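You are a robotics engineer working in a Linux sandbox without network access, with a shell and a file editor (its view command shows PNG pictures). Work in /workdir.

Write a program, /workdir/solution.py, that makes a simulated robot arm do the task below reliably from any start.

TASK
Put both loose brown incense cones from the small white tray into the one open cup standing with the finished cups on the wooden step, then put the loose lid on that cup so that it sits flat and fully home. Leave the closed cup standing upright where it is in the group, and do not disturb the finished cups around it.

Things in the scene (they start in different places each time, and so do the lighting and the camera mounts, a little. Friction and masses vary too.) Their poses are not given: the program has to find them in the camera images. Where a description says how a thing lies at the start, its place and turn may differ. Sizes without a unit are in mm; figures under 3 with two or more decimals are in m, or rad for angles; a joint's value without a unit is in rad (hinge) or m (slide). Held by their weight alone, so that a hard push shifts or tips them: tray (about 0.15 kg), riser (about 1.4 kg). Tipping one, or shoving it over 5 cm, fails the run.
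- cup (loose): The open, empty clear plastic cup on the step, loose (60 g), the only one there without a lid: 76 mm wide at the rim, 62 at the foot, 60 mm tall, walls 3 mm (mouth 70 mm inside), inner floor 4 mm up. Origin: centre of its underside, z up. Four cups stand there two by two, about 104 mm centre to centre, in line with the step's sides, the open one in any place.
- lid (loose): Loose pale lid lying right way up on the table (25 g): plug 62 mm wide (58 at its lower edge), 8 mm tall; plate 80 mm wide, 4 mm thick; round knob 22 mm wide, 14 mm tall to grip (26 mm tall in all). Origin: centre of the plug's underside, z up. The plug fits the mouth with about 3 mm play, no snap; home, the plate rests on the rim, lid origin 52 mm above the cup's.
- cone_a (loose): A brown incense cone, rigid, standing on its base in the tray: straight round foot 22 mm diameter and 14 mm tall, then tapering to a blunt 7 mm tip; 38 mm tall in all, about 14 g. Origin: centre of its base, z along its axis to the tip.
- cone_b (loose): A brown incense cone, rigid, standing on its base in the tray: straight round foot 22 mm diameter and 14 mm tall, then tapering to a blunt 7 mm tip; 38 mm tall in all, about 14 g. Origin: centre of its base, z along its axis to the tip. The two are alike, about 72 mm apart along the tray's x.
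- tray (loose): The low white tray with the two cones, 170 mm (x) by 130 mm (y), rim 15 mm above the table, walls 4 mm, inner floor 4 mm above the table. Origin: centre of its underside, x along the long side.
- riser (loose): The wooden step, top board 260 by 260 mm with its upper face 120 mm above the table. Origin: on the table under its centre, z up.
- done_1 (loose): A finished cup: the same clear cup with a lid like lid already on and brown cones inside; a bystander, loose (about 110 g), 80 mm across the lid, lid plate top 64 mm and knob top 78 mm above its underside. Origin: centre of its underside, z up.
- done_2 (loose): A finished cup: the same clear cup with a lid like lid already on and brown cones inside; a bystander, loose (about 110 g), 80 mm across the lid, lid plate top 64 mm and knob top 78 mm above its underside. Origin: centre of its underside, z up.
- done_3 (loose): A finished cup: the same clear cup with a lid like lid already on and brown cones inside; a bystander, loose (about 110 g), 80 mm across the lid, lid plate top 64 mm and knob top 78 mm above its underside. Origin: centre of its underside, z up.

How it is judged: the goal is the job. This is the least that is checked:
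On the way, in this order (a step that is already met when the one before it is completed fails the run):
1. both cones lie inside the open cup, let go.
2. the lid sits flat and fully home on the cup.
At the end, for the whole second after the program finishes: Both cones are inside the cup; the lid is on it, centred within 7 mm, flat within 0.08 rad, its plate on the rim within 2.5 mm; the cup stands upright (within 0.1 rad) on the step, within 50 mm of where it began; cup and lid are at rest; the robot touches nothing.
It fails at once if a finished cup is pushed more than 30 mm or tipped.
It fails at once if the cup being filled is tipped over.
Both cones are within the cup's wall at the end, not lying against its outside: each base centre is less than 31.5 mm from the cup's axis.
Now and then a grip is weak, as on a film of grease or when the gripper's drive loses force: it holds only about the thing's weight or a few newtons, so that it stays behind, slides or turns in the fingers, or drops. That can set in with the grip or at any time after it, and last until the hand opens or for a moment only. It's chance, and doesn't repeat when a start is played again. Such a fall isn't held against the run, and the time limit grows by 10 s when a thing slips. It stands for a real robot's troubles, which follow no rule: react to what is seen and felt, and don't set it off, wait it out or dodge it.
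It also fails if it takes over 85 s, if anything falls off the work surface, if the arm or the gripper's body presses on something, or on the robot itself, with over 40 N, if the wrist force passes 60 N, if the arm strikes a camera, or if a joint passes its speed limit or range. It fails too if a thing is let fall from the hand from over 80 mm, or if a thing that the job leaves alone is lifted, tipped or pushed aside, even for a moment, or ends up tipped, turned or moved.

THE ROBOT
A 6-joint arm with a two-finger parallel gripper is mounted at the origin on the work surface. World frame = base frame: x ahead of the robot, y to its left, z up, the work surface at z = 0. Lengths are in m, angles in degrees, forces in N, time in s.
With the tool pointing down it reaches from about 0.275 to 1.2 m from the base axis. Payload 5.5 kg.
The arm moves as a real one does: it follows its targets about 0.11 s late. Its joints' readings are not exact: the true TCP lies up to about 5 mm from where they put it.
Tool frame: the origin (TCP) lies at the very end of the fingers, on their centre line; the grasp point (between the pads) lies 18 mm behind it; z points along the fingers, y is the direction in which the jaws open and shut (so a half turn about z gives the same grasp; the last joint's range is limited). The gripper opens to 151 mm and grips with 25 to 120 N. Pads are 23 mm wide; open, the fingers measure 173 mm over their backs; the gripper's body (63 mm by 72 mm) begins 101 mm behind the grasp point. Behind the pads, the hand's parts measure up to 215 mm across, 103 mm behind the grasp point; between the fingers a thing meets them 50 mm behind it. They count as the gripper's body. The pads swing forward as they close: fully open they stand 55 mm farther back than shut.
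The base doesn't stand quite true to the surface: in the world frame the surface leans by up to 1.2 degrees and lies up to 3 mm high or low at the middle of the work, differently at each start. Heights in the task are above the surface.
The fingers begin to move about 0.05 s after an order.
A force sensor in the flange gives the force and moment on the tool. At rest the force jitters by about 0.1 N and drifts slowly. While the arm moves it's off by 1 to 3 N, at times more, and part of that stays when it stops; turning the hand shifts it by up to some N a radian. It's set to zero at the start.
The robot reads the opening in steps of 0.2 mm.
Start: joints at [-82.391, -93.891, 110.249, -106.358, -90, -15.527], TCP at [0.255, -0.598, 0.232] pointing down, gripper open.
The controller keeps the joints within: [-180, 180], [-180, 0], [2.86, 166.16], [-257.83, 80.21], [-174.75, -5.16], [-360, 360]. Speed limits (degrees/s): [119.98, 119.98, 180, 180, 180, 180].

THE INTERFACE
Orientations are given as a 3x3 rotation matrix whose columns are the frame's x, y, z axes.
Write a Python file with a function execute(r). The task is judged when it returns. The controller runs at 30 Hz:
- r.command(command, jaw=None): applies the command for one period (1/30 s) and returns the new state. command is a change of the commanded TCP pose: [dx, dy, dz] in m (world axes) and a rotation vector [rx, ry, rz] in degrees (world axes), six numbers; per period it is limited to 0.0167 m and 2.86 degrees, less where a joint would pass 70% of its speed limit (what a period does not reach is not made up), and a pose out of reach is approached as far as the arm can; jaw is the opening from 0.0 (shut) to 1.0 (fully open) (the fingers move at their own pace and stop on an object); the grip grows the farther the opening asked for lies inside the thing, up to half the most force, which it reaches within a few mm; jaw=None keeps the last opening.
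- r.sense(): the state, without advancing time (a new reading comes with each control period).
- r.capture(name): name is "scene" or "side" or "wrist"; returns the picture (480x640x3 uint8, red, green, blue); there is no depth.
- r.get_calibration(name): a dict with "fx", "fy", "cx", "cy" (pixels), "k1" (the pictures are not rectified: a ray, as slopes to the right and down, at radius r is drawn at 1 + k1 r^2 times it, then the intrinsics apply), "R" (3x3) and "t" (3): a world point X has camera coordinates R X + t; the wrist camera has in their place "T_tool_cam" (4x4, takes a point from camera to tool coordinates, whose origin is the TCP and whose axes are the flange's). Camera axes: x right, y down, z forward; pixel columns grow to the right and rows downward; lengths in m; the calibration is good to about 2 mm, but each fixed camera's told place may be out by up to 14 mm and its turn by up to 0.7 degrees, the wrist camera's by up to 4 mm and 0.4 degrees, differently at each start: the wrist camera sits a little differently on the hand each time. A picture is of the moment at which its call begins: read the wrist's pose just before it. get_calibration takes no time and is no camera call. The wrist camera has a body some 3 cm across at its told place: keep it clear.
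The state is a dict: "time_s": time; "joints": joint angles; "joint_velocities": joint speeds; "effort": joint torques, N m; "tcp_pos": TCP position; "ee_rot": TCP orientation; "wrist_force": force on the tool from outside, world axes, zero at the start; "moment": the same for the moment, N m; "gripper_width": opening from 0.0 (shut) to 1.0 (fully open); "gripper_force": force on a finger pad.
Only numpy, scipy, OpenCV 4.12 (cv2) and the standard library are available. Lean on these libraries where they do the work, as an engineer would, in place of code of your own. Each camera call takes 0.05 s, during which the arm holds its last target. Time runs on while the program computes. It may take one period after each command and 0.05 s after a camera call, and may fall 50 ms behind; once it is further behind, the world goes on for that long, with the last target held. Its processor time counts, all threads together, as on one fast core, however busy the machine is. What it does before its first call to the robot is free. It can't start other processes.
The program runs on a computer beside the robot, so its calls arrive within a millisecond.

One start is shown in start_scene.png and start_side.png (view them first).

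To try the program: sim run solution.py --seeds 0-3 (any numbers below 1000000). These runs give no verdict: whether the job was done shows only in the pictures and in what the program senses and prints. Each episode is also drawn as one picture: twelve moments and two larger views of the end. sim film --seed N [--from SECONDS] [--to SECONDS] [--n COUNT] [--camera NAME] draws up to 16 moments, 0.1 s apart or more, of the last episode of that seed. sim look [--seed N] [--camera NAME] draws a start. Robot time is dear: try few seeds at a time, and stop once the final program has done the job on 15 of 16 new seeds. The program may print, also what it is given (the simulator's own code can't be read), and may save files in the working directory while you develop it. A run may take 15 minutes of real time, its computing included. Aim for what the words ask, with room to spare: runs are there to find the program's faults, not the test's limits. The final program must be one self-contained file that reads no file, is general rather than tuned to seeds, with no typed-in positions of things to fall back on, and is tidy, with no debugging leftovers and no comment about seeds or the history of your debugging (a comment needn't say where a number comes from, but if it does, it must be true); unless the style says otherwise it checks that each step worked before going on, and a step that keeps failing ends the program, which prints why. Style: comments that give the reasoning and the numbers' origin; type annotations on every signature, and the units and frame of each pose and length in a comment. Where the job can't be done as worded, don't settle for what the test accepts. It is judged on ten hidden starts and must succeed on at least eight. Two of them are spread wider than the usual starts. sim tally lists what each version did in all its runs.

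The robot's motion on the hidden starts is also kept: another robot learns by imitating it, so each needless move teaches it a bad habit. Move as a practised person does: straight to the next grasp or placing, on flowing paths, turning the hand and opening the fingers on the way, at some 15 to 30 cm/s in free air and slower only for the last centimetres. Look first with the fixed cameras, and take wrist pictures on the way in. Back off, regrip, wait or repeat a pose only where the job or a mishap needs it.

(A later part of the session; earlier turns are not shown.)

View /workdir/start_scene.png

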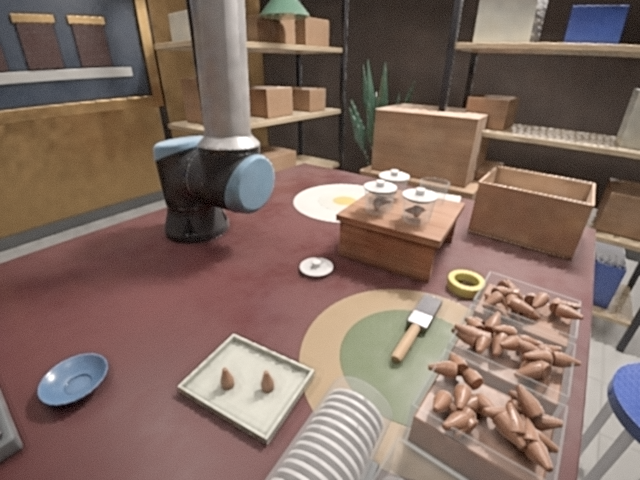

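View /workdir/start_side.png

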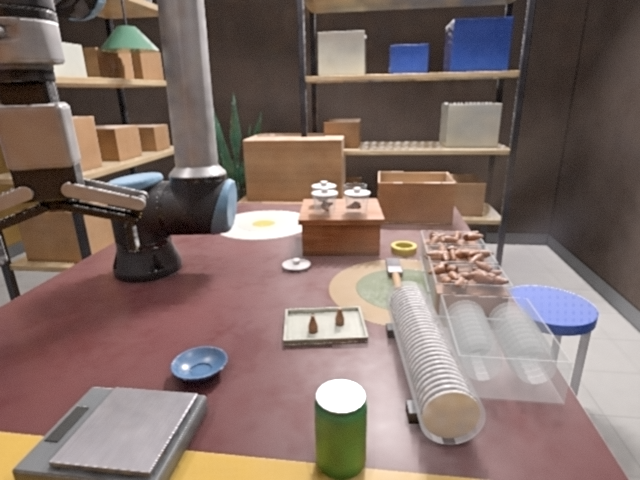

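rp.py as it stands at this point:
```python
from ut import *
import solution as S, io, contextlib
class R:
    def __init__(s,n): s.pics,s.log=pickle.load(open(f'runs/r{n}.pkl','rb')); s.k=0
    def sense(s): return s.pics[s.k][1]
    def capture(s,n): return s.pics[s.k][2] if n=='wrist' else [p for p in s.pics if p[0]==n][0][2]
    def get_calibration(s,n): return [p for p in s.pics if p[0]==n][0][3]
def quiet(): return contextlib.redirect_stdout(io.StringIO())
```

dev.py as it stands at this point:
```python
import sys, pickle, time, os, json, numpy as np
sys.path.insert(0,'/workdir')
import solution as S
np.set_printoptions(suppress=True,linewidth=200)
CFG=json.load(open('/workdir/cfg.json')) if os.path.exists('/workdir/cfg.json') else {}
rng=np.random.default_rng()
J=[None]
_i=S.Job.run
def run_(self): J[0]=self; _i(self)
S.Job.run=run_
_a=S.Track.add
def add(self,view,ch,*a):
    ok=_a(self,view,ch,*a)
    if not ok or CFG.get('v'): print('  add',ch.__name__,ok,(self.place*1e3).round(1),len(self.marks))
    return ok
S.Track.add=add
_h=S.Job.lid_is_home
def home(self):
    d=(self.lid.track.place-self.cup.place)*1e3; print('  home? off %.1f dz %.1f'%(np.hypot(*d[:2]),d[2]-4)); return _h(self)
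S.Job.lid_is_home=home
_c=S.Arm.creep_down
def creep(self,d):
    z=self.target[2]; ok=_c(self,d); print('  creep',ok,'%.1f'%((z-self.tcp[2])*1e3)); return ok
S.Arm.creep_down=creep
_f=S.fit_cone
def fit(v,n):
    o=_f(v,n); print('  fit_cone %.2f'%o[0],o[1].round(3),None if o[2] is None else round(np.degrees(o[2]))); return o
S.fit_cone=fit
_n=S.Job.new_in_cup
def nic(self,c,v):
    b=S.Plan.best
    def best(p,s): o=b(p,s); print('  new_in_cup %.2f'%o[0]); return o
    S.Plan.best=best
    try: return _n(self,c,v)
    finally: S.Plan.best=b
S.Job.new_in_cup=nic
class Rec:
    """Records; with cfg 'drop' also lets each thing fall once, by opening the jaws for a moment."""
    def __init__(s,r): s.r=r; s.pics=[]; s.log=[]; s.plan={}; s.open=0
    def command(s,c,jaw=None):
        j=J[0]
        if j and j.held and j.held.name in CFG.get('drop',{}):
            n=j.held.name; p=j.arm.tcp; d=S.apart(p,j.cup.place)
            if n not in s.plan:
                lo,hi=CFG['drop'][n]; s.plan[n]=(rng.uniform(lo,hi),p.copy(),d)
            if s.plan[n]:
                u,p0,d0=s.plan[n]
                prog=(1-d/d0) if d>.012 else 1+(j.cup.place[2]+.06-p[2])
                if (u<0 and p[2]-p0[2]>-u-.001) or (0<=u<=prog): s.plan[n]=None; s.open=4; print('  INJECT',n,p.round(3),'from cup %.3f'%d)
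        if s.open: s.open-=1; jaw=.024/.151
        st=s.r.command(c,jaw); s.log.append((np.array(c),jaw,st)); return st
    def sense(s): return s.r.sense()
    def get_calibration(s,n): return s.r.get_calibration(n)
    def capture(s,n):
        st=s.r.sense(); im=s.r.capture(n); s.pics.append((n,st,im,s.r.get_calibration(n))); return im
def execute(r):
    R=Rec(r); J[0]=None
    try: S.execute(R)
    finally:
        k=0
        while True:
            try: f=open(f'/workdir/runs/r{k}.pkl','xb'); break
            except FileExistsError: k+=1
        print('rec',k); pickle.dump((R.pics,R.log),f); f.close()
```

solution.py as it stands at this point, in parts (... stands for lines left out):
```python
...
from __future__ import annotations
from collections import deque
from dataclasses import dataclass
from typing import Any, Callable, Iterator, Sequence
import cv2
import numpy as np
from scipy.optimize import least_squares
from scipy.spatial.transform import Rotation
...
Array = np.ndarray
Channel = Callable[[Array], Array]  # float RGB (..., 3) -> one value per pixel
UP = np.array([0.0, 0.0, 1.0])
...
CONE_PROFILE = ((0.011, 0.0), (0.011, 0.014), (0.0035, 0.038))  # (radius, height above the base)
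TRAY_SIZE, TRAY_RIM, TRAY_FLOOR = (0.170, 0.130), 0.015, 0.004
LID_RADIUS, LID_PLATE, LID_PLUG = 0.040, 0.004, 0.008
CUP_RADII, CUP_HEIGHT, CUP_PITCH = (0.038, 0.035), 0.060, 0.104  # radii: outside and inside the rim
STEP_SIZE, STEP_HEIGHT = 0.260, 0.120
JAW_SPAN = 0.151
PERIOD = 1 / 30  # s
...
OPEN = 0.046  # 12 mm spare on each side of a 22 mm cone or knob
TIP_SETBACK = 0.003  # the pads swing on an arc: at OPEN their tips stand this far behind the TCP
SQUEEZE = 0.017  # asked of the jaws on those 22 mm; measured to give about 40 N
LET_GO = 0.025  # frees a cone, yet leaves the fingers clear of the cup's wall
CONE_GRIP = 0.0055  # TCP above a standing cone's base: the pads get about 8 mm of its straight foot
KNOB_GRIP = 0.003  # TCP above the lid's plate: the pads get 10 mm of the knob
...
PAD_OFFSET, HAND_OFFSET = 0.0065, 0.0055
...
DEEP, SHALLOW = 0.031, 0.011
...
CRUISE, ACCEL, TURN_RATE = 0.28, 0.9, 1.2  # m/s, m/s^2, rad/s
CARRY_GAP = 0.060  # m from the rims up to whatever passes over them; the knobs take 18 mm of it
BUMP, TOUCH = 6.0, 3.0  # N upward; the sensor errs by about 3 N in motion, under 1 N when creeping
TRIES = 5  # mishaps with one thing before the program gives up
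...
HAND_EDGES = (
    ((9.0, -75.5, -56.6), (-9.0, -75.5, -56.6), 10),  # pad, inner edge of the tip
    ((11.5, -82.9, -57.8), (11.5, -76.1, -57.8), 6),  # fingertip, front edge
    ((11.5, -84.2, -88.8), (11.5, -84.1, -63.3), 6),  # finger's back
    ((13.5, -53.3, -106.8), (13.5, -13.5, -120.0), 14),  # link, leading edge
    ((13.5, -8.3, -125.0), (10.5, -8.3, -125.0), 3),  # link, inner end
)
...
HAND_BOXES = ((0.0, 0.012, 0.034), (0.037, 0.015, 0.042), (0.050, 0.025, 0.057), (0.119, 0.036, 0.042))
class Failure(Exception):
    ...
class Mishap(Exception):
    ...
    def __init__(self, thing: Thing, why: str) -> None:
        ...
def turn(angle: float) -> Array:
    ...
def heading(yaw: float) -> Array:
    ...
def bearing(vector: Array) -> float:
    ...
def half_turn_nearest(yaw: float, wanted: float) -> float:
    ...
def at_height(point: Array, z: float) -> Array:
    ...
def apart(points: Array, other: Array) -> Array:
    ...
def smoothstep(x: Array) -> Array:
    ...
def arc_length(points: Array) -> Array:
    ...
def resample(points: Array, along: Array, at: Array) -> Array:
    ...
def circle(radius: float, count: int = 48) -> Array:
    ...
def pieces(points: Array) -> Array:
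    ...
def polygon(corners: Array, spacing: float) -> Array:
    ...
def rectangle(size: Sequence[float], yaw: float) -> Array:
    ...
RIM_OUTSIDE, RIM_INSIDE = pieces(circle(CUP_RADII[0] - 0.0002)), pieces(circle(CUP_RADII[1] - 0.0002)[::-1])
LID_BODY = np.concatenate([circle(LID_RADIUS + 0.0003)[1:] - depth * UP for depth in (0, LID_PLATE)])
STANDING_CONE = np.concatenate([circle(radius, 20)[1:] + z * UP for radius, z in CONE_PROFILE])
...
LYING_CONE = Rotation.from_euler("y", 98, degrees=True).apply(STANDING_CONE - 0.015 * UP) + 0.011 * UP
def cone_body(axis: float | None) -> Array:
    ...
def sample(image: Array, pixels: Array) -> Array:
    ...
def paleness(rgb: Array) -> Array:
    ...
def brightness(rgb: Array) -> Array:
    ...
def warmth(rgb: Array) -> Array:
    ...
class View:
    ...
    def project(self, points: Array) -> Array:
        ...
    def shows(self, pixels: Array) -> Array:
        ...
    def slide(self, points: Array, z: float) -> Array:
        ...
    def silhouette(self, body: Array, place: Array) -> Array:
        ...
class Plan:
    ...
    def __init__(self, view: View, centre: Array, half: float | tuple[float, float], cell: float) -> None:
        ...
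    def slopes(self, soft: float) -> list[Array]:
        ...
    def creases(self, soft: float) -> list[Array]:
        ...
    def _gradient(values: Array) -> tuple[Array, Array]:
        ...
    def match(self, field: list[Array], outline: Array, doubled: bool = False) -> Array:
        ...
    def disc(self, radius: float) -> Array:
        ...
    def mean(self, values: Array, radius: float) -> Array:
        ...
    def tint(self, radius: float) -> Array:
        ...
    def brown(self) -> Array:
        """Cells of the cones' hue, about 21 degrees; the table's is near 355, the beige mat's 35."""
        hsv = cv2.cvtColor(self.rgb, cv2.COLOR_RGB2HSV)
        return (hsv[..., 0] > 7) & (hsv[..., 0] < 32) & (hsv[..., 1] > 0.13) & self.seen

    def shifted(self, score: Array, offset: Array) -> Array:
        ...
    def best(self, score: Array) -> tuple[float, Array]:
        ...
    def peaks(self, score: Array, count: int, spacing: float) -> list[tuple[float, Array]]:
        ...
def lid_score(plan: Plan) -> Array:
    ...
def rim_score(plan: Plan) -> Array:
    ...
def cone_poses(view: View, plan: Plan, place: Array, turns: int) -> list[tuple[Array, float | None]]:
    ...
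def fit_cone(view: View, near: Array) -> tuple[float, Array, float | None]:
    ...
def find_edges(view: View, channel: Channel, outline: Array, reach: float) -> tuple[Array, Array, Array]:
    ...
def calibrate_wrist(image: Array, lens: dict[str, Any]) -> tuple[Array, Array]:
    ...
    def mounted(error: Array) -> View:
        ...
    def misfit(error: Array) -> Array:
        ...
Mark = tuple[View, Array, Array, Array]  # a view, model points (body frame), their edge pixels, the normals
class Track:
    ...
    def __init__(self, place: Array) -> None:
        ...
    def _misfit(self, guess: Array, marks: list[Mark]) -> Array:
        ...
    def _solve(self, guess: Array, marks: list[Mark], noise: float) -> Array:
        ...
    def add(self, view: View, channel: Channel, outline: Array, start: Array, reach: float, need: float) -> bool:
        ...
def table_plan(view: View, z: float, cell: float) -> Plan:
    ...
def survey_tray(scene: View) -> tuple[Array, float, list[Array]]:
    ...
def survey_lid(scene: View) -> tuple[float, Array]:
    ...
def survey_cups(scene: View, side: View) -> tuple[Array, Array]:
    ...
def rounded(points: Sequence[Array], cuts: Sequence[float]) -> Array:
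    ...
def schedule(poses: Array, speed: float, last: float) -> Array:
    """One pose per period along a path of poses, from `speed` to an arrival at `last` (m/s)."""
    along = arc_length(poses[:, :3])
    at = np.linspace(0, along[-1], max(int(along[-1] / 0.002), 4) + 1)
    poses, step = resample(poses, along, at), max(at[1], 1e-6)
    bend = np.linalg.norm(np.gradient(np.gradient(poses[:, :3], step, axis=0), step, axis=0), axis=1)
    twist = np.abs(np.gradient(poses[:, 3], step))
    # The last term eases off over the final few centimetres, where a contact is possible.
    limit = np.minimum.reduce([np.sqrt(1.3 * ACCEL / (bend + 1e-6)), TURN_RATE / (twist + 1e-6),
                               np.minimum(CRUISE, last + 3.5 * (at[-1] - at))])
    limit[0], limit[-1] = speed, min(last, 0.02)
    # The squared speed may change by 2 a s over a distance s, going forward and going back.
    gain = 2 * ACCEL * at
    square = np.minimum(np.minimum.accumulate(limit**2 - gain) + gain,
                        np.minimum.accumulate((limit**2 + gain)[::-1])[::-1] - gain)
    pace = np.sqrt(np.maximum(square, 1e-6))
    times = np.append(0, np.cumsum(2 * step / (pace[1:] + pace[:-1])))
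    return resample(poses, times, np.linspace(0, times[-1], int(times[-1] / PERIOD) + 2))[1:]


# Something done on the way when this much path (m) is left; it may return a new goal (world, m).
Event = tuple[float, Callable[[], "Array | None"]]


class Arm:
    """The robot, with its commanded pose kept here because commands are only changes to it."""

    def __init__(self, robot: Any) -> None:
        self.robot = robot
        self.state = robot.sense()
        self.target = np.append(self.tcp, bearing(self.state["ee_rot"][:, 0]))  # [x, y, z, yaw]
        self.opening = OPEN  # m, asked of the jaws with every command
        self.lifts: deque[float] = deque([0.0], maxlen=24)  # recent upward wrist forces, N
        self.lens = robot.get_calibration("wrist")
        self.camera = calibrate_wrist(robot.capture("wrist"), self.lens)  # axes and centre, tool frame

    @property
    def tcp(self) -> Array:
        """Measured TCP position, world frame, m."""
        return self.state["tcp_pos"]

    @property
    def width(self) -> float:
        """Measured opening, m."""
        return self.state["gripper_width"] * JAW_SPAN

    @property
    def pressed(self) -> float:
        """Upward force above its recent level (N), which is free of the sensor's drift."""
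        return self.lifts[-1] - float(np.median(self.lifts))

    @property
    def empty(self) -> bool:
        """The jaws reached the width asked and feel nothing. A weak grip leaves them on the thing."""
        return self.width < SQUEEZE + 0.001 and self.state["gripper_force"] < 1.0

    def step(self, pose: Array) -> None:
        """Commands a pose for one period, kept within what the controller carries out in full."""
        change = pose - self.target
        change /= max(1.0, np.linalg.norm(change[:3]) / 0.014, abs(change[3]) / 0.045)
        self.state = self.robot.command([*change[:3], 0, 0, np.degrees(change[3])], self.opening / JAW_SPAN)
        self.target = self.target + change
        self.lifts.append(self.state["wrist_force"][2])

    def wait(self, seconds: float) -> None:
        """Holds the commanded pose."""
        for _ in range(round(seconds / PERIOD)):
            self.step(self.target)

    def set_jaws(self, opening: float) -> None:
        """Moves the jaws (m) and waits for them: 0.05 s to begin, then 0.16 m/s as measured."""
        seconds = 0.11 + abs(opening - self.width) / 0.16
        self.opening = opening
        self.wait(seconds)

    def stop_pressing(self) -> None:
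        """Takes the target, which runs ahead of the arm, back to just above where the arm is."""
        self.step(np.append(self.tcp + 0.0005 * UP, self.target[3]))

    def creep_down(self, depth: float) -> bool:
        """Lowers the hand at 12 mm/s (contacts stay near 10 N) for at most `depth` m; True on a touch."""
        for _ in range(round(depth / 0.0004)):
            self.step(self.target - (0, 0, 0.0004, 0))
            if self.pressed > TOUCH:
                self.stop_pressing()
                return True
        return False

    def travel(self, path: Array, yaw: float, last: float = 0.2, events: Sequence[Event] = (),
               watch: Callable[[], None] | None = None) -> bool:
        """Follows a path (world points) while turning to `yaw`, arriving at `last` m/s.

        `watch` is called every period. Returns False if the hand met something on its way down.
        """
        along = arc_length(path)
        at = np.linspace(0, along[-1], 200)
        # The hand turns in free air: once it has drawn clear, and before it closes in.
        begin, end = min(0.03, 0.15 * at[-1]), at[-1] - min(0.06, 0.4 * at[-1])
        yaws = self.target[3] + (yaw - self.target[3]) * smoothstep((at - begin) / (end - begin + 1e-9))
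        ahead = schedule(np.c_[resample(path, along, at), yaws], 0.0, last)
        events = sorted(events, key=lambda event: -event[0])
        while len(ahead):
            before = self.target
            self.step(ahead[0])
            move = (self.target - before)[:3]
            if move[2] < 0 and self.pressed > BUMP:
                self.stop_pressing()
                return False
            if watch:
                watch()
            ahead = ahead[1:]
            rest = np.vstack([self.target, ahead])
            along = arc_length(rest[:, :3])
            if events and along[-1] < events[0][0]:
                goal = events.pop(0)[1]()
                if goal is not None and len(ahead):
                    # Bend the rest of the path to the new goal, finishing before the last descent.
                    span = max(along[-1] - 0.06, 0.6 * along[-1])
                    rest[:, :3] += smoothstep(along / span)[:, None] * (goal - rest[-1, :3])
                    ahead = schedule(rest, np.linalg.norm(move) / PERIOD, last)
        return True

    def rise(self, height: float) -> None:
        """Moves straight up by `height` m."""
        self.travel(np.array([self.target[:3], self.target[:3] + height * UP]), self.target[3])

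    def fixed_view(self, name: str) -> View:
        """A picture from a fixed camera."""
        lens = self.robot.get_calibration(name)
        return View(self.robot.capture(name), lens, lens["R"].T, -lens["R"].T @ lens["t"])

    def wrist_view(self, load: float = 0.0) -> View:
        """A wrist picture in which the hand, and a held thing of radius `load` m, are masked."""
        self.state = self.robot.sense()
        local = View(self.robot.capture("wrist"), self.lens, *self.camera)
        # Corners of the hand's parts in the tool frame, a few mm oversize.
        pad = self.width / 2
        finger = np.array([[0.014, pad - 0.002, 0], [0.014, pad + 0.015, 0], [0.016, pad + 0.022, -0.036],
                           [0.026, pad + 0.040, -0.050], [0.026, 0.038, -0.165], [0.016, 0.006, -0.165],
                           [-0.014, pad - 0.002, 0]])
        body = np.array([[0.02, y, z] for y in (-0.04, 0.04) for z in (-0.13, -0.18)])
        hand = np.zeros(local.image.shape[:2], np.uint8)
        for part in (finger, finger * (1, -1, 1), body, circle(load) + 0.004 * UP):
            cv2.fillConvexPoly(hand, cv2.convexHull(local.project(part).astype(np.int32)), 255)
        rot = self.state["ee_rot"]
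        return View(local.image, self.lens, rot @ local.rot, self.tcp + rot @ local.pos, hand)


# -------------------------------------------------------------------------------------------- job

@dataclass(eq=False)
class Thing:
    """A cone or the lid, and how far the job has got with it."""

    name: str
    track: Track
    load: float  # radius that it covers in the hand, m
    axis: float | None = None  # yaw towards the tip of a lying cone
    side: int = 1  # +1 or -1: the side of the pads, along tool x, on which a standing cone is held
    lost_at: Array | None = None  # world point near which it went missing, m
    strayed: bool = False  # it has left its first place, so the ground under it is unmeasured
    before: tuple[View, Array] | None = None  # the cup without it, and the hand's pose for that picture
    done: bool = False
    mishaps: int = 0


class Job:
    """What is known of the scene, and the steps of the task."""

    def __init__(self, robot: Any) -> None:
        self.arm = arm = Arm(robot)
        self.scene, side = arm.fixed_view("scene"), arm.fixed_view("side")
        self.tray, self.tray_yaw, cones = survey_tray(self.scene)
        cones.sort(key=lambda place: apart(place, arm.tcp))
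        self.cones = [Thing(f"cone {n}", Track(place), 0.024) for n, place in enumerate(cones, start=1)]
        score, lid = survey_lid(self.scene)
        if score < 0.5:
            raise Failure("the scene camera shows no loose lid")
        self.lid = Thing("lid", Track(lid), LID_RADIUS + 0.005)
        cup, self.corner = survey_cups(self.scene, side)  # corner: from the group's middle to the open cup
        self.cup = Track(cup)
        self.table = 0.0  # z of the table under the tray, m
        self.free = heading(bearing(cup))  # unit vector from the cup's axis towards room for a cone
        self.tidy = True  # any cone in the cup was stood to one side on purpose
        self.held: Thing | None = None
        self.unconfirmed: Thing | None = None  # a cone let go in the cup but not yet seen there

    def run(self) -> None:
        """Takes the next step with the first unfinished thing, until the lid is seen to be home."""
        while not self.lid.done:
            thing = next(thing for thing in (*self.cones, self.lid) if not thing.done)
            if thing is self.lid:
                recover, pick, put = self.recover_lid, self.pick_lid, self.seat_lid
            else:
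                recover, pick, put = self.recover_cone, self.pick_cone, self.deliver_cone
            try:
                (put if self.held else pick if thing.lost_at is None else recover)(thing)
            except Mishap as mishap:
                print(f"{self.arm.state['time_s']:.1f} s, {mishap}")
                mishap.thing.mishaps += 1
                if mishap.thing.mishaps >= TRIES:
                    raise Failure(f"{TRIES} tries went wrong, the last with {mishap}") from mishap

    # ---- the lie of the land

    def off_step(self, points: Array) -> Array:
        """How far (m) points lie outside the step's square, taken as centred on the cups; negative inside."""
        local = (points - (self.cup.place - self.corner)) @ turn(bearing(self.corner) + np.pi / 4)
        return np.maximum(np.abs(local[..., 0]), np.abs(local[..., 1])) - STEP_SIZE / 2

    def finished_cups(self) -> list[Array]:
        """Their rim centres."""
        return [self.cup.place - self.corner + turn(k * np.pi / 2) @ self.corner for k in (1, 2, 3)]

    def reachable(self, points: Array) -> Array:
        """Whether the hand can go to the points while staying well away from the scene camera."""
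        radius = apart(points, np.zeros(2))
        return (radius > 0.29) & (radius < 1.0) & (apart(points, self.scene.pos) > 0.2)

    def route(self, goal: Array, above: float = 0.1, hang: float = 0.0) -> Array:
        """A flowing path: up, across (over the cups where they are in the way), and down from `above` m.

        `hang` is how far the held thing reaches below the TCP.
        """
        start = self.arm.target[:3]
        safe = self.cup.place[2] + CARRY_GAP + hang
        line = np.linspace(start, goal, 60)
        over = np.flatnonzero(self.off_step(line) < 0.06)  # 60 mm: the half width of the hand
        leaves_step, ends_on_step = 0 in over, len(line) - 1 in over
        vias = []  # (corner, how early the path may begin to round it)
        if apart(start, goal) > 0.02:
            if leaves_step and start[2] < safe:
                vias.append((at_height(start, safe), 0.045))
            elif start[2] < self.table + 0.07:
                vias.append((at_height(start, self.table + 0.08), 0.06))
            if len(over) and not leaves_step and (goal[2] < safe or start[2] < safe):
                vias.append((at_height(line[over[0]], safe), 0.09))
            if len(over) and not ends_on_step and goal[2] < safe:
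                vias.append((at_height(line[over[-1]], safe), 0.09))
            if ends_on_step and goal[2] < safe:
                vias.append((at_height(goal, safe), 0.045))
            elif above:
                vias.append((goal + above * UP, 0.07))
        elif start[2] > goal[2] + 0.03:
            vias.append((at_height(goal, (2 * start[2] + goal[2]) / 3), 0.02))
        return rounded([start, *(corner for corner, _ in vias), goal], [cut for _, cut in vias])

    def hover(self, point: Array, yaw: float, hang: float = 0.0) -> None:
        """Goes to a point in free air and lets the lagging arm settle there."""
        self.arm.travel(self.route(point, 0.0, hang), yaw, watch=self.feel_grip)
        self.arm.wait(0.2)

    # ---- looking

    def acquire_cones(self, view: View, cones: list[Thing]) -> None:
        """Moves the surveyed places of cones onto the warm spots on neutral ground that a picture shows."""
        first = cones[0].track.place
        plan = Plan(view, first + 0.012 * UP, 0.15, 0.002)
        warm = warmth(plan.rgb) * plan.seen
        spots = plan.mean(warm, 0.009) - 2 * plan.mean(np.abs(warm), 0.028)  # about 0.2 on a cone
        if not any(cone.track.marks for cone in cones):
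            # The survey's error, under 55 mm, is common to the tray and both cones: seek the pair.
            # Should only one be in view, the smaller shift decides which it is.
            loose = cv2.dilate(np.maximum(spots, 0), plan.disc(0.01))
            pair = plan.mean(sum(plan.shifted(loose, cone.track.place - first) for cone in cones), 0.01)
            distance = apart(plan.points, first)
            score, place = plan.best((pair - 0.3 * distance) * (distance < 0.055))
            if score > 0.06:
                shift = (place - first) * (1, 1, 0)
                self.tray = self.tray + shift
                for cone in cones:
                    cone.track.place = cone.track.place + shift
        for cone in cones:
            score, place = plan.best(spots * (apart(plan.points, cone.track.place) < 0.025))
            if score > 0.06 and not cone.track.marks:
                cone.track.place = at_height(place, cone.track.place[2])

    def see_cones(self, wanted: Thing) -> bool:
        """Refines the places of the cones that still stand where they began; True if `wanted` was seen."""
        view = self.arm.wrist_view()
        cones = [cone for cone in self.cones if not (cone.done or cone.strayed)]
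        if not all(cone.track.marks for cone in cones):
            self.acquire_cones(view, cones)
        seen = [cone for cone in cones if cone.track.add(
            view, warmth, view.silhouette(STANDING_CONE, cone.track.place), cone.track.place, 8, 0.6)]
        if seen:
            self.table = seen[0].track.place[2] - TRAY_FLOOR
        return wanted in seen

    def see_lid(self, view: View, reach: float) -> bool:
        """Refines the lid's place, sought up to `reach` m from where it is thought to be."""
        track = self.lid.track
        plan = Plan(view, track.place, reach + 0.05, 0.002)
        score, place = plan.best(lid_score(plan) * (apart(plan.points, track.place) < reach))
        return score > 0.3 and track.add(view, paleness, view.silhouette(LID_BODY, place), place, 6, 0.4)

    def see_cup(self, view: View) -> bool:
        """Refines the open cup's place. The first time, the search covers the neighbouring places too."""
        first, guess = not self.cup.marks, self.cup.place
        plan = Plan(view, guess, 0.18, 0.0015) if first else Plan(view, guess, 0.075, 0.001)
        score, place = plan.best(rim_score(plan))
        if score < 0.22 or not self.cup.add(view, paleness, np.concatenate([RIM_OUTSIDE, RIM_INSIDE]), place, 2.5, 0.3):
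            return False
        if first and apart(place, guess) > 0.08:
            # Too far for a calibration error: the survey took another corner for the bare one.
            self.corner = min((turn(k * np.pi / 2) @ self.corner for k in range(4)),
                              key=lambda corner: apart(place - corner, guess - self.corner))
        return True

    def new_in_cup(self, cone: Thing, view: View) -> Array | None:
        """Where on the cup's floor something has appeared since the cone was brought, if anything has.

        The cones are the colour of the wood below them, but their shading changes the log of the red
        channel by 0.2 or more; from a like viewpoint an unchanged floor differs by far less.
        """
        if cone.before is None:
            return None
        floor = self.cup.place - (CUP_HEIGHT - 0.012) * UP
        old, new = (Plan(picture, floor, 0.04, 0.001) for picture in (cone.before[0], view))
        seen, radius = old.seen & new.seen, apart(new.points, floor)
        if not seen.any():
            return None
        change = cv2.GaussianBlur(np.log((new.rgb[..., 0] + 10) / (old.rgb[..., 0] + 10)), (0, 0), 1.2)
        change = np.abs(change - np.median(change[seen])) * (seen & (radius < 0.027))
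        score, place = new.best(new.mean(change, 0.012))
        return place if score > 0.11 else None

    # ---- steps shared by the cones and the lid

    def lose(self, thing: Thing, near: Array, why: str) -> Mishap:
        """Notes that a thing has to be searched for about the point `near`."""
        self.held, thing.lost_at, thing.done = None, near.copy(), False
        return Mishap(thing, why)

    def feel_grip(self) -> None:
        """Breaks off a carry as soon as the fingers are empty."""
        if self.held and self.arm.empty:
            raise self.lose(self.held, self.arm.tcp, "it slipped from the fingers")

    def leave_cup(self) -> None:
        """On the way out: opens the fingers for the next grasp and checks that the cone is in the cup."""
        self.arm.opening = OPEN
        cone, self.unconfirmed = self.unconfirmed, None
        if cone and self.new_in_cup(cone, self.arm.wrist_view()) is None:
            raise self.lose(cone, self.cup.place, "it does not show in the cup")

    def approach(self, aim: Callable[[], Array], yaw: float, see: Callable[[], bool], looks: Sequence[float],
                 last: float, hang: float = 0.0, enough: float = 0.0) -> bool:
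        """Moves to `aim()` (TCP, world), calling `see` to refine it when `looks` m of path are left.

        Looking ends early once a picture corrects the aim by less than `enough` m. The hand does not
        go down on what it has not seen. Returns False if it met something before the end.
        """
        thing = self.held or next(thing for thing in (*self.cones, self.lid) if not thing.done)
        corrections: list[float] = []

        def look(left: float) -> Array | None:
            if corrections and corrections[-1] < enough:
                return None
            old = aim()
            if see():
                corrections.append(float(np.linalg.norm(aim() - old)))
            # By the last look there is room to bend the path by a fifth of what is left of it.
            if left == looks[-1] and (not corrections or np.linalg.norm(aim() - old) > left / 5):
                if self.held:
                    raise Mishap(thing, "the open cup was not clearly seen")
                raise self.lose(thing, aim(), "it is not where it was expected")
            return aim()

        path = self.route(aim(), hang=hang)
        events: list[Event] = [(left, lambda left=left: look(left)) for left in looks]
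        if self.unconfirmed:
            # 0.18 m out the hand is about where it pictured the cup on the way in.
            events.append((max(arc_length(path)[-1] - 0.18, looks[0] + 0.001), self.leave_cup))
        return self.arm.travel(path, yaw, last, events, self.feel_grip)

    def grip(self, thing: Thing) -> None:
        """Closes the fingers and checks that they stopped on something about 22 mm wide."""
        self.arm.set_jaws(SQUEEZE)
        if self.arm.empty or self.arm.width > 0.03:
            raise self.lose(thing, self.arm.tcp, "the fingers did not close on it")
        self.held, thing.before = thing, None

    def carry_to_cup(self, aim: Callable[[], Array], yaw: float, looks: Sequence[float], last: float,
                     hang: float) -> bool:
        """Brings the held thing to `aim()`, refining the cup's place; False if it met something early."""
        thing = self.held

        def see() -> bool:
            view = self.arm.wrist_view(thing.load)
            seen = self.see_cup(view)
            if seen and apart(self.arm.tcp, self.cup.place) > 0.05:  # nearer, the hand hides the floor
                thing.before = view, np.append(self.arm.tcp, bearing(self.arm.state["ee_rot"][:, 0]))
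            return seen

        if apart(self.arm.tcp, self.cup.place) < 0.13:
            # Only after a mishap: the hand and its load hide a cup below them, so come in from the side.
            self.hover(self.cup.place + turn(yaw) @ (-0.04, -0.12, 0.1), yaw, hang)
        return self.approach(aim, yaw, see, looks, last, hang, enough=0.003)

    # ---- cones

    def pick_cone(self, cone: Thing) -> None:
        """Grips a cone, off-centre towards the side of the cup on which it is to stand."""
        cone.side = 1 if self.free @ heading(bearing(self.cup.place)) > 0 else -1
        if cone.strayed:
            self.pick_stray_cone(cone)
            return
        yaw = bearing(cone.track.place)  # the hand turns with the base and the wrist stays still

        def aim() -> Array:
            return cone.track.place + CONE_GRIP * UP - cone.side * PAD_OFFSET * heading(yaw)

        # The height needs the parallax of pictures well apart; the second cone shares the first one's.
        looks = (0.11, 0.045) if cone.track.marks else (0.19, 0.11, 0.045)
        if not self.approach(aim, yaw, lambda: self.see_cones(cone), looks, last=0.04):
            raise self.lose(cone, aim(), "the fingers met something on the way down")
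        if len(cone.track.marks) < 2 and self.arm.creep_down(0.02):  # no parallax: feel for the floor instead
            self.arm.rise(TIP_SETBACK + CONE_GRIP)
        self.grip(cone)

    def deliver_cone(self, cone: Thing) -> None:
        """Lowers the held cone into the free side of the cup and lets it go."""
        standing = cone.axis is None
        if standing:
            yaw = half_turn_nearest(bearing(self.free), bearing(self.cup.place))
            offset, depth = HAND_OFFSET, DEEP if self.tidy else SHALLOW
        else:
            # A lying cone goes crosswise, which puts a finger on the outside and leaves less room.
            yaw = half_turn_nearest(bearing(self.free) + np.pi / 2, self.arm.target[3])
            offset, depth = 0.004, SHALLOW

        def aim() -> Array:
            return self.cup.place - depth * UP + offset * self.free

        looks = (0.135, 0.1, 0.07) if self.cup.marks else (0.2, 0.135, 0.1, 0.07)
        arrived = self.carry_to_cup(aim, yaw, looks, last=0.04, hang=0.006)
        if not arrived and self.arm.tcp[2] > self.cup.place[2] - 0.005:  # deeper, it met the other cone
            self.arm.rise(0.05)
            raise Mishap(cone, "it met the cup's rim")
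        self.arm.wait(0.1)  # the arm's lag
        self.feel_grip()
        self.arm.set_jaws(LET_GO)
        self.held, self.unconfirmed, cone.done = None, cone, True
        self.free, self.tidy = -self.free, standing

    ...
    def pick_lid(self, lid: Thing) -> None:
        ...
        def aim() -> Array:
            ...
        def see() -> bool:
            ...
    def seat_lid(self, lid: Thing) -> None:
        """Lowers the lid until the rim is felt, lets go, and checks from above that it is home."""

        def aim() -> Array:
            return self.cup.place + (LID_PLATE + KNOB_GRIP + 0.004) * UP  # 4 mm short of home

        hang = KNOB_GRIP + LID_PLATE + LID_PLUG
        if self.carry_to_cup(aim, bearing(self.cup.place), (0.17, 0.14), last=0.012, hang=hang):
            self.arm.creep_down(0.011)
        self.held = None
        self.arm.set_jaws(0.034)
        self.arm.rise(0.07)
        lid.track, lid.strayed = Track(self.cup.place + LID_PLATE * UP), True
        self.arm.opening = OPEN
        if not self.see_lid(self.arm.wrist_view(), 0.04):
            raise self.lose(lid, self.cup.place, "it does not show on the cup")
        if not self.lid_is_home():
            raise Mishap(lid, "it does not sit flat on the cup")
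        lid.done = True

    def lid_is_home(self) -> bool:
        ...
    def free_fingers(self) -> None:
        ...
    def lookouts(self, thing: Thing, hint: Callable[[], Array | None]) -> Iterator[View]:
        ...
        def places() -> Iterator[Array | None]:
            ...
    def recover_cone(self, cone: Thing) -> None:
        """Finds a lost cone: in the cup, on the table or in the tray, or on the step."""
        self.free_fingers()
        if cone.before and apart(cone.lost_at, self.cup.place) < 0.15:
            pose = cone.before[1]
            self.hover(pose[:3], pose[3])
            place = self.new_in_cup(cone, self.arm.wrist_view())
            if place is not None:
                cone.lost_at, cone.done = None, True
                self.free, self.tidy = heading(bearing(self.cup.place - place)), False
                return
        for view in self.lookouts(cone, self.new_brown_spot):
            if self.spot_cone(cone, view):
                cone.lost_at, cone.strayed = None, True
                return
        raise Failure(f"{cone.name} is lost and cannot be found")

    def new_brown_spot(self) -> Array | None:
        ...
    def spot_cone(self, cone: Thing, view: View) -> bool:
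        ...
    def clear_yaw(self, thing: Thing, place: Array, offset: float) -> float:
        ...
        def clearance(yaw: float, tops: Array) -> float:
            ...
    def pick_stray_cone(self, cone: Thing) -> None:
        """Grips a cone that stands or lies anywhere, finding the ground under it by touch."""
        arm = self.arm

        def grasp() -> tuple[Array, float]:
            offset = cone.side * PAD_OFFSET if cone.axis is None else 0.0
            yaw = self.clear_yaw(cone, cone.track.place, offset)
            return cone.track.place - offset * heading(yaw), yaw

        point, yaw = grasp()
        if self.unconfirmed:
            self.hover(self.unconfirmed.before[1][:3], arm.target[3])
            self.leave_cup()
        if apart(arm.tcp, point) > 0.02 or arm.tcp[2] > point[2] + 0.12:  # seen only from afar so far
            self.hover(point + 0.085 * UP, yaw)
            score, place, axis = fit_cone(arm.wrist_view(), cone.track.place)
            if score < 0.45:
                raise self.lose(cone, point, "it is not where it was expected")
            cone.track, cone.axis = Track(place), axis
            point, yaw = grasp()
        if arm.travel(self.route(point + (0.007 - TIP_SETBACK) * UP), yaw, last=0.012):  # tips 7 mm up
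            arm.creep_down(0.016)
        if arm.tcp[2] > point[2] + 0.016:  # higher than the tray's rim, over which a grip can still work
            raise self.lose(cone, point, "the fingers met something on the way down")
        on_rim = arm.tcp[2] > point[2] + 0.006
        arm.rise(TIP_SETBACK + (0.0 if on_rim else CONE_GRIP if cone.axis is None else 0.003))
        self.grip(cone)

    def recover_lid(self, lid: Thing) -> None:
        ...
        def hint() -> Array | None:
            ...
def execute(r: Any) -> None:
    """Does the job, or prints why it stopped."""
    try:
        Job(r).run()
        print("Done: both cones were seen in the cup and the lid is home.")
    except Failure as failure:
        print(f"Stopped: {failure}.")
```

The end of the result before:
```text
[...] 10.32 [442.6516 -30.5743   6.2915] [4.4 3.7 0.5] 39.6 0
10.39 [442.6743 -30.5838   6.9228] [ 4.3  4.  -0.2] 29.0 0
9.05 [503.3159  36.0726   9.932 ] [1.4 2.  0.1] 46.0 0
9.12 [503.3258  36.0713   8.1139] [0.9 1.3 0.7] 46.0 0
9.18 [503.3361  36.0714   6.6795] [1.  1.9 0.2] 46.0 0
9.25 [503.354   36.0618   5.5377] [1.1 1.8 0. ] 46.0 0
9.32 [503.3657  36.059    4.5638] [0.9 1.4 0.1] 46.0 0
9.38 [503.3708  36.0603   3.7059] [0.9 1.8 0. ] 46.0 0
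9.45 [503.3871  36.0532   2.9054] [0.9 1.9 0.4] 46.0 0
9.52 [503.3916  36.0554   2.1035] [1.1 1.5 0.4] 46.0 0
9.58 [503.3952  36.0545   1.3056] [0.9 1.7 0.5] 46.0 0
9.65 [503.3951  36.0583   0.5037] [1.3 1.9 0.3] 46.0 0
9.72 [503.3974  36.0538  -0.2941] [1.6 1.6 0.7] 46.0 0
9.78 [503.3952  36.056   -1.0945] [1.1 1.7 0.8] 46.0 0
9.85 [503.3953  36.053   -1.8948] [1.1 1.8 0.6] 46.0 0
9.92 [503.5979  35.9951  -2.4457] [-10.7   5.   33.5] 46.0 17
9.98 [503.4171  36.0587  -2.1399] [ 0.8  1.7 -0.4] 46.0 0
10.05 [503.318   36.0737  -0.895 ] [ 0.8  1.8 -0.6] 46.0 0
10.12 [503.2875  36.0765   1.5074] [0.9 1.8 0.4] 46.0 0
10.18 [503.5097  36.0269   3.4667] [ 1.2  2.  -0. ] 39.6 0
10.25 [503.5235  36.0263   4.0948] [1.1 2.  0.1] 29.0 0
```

```bash
cd /workdir; python3 - <<'E'
s=open('solution.py').read()
def rep(a,b):
    global s
    assert s.count(a)==1,a; s=s.replace(a,b)
def between(a,b,new):
    global s
    i=s.index(a); j=s.index(b,i); s=s[:i]+new+s[j:]
rep('''about 21 degrees; the table's is near 355, the beige mat's 35."""''','''16 to 27 degrees in pictures; the table's is near 0, the beige mat's 35."""''')
rep("(hsv[..., 0] > 7) & (hsv[..., 0] < 32)","(hsv[..., 0] > 9) & (hsv[..., 0] < 29)")
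between("    def creep_down(","            if self.pressed > TOUCH",'''    def creep_down(self, depth: float, speed: float) -> bool:
        """Lowers the hand by at most `depth` m at `speed` m/s; True if it stopped on a touch."""
        for _ in range(round(depth / speed / PERIOD)):
            self.step(self.target - (0, 0, speed * PERIOD, 0))
''')
rep("self.arm.creep_down(0.011)","self.arm.creep_down(0.011, 0.012)  # measured to press with about 10 N")
rep('''        if len(cone.track.marks) < 2 and self.arm.creep_down(0.02):  # no parallax: feel for the floor instead
            self.arm.rise(TIP_SETBACK + CONE_GRIP)
''','')
rep('''still stand where they began; True if `wanted` was seen."""''','''still stand where they began.

        True if `wanted` was seen, and not for the first time: its height takes two pictures.
        """''')
rep("        return wanted in seen\n","        return wanted in seen and len(wanted.track.marks) > 1\n")
# hand yaw at the cup keeps the cup in view
rep('''        self.free = heading(bearing(cup))  # unit''','''        self.free = heading(self.facing(self.tray))  # unit''')
rep('''    def reachable(''','''    def facing(self, source: Array) -> float:
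        """The yaw for bringing something from `source` to the cup.

        With the camera 70 degrees to the right of the way, the cup stays clear of the hand in the
        picture, and the hand points roughly away from the base as it does when picking.
        """
        return bearing(self.cup.place - source) - np.radians(70)

    def reachable(''')
between("    def new_in_cup(","    # ---- steps shared",'''    def cup_floor(self, view: View) -> tuple[Plan, Array]:
        """Map of the cup at the height of a cone's foot, and the cells inside the wall."""
        floor = self.cup.place - (CUP_HEIGHT - 0.012) * UP
        plan = Plan(view, floor, 0.04, 0.001)
        return plan, apart(plan.points, floor) < 0.027

    def shows_floor(self, view: View) -> bool:
        """Whether the hand leaves enough of the cup's floor in sight for a cone on it to show."""
        plan, inside = self.cup_floor(view)
        return bool(plan.seen[inside].mean() > 0.85)

    def new_in_cup(self, old: View, new: View) -> Array | None:
        """The world point on the cup's floor where something has appeared between two pictures, if any.

        The cones are the colour of the wood below them, but their shading changes the log of the red
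        channel by 0.2 or more; from a like viewpoint an unchanged floor differs by far less.
        """
        (before, inside), (after, _) = self.cup_floor(old), self.cup_floor(new)
        seen = before.seen & after.seen
        change = cv2.GaussianBlur(np.log((after.rgb[..., 0] + 10) / (before.rgb[..., 0] + 10)), (0, 0), 1.2)
        change = np.abs(change - np.median(change[seen])) * (seen & inside)
        score, place = after.best(after.mean(change, 0.012))
        return place if score > 0.11 else None

''')
between("    def leave_cup(","    def approach(",'''    def leave_cup(self) -> None:
        """On the way out: opens the fingers for the next grasp and checks that the cone is in the cup.

        The cone was felt until it was let go inside the mouth, and that has to do if the hand hides the floor.
        """
        self.arm.opening = OPEN
        cone, self.unconfirmed = self.unconfirmed, None
        view = self.arm.wrist_view()
        if cone.before and self.shows_floor(view) and self.new_in_cup(cone.before[0], view) is None:
            raise self.lose(cone, self.cup.place, "it does not show in the cup")

''')
between("            if seen and apart(self.arm.tcp, self.cup.place) > 0.05","    # ---- cones",'''            if seen and self.shows_floor(view):
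                thing.before = view, np.append(self.arm.tcp, bearing(self.arm.state["ee_rot"][:, 0]))
            return seen

        # After a mishap the hand may be too near, or so turned that it and its load would hide the cup.
        way = (self.cup.place - self.arm.tcp) @ turn(yaw)
        if apart(way, np.zeros(2)) < 0.15 or not np.radians(30) < abs(bearing(way)) < np.radians(100):
            self.stand_off(yaw, hang)
        return self.approach(aim, yaw, see, looks, last, hang, enough=0.003)

    def stand_off(self, yaw: float, hang: float = 0.0) -> None:
        """Hovers on the nearer of the two sides from which the wrist camera has the whole cup in view."""
        sides = [self.cup.place + turn(yaw) @ (-0.04, y, 0.1) for y in (-0.12, 0.12)]
        self.hover(min(sides, key=lambda point: apart(point, self.arm.tcp) + (not self.reachable(point))), yaw, hang)

''')
rep('''        cone.side = 1 if self.free @ heading(bearing(self.cup.place)) > 0 else -1
''','''        cone.side = 1 if self.free @ heading(self.facing(self.tray)) > 0 else -1
''')
rep('''            yaw = half_turn_nearest(bearing(self.free), bearing(self.cup.place))
''','''            yaw = half_turn_nearest(bearing(cone.side * self.free), self.facing(self.tray))
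''')
rep("yaw = half_turn_nearest(bearing(self.free) + np.pi / 2, self.arm.target[3])","yaw = half_turn_nearest(bearing(self.free) + np.pi / 2, self.arm.target[3])")
rep('''        if self.carry_to_cup(aim, bearing(self.cup.place), (0.17, 0.14), last=0.012, hang=hang):''','''        yaw = bearing(self.cup.place) if lid.strayed else self.facing(self.arm.tcp)
        if self.carry_to_cup(aim, yaw, (0.17, 0.14), last=0.012, hang=hang):''')
rep('''            place = self.new_in_cup(cone, self.arm.wrist_view())
''','''            place = self.new_in_cup(cone.before[0], self.arm.wrist_view())
''')
rep('''            if self.spot_cone(cone, view):
                cone.lost_at, cone.strayed = None, True
                return
        raise Failure(f"{cone.name} is lost and cannot be found")''','''            if not self.cup.marks:  # the search and the grasp need to know where the step is
                self.see_cup(view)
            if self.spot_cone(cone, view):
                if not self.cup.marks and self.off_step(cone.track.place) < 0.13:
                    self.stand_off(self.facing(self.tray))
                    self.see_cup(self.arm.wrist_view())
                cone.lost_at, cone.strayed = None, True
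                return
        if apart(cone.lost_at, self.cup.place) > 0.025:
            raise Failure(f"{cone.name} is lost and cannot be found")
        print(f"{cone.name} left the hand over the cup's mouth and is nowhere outside, so it is in the cup.")
        cone.lost_at, cone.done, self.tidy = None, True, False''')
rep('''        if self.unconfirmed:
            self.hover(self.unconfirmed.before[1][:3], arm.target[3])
            self.leave_cup()
''','')
between("        if arm.travel(self.route(point + (0.007","        self.grip(cone)\n\n    def recover_lid",'''        # The ground is uncertain by 10 mm, and so stiff that a touch at 12 mm/s was measured at 39 N.
        if arm.travel(self.route(point + (0.012 - TIP_SETBACK) * UP), yaw, last=0.007):
            arm.creep_down(0.026, 0.007)
        early = arm.tcp[2] + TIP_SETBACK - point[2]
        if early > TRAY_RIM + 0.003:
            raise self.lose(cone, point, "the fingers met something on the way down")
        # A finger that landed on the tray's rim can still take the cone's upper half from there.
        on_rim = early > 0.007 and apart(point, self.tray) < 0.13
        arm.rise(TIP_SETBACK + (0.0 if on_rim else CONE_GRIP if cone.axis is None else 0.003))
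''')
rep('print("Done: both cones were seen in the cup and the lid is home.")','print("Done: both cones are in the cup and the lid is home.")')
rep("yaw = half_turn_nearest(bearing(cone.side * self.free), self.facing(self.tray))","yaw = self.nearest_yaw(bearing(cone.side * self.free))" if 0 else "yaw = bearing(cone.side * self.free)")
open('solution.py','w').write(s)
d=open('dev.py').read()
d=d.replace("def creep(self,d):","def creep(self,d,v):").replace("_c(self,d)","_c(self,d,v)")
open('dev.py','w').write(d)
E
cat > t8.py <<'E'
from rp import *
import sys
f=S.fit_cone
def fit(v,n):
    o=f(v,n); print('     fit %.2f'%o[0],o[1].round(3),o[2] and round(np.degrees(o[2]))); return o
S.fit_cone=fit
pk=S.Plan.peaks
def peaks(p,s,c,sp):
    o=pk(p,s,c,sp)
    if c==3: print('   rough',[round(x[0],2) for x in o])
    return o
S.Plan.peaks=peaks
for n,ks in ((16,(7,8,10,12)),(15,(6,)),(17,(6,)),(18,(6,))):
    r=R(n); j=S.Job(r)
    for r.k in (3,4,5): j.see_cones(j.cones[0])
    for r.k in ks:
        v=j.arm.wrist_view()
        if not j.cup.marks: j.see_cup(v)
        print(n,r.k,len(j.cup.marks),j.spot_cone(j.cones[0],v), j.off_step(j.cones[0].track.place).round(3))
E
python3 t8.py
```

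```text
   rough [0.39, 0.09, 0.08]
   rough [0.42, 0.41, 0.38]
     fit 0.45 [0.455 0.375 0.12 ] None
     fit 0.47 [0.602 0.227 0.12 ] 195
16 7 1 False 0.266
   rough [0.38, 0.13, 0.08]
   rough [0.44, 0.43, 0.43]
     fit 0.48 [0.38  0.329 0.12 ] 225
     fit 0.43 [0.458 0.372 0.12 ] 15
     fit 0.54 [0.353 0.349 0.12 ] 120
16 8 1 False 0.266
   rough [0.41, 0.1, 0.07]
     fit 0.77 [0.558 0.055 0.003] 105
16 10 1 True 0.147
   rough [0.39, 0.08, 0.07]
   rough [0.32, 0.29, 0.28]
16 12 1 False 0.147
   rough [0.19, 0.14, 0.09]
   rough [0.49, 0.34, 0.33]
     fit 0.49 [0.468 0.202 0.124] 90
15 6 1 False 0.341
   rough [0.58, 0.35, 0.18]
     fit 0.75 [ 0.449 -0.042  0.008] 45
17 6 0 True 0.177
   rough [0.54, 0.38, 0.31]
     fit 0.80 [0.501 0.034 0.   ] 285
18 6 0 True 0.047
```

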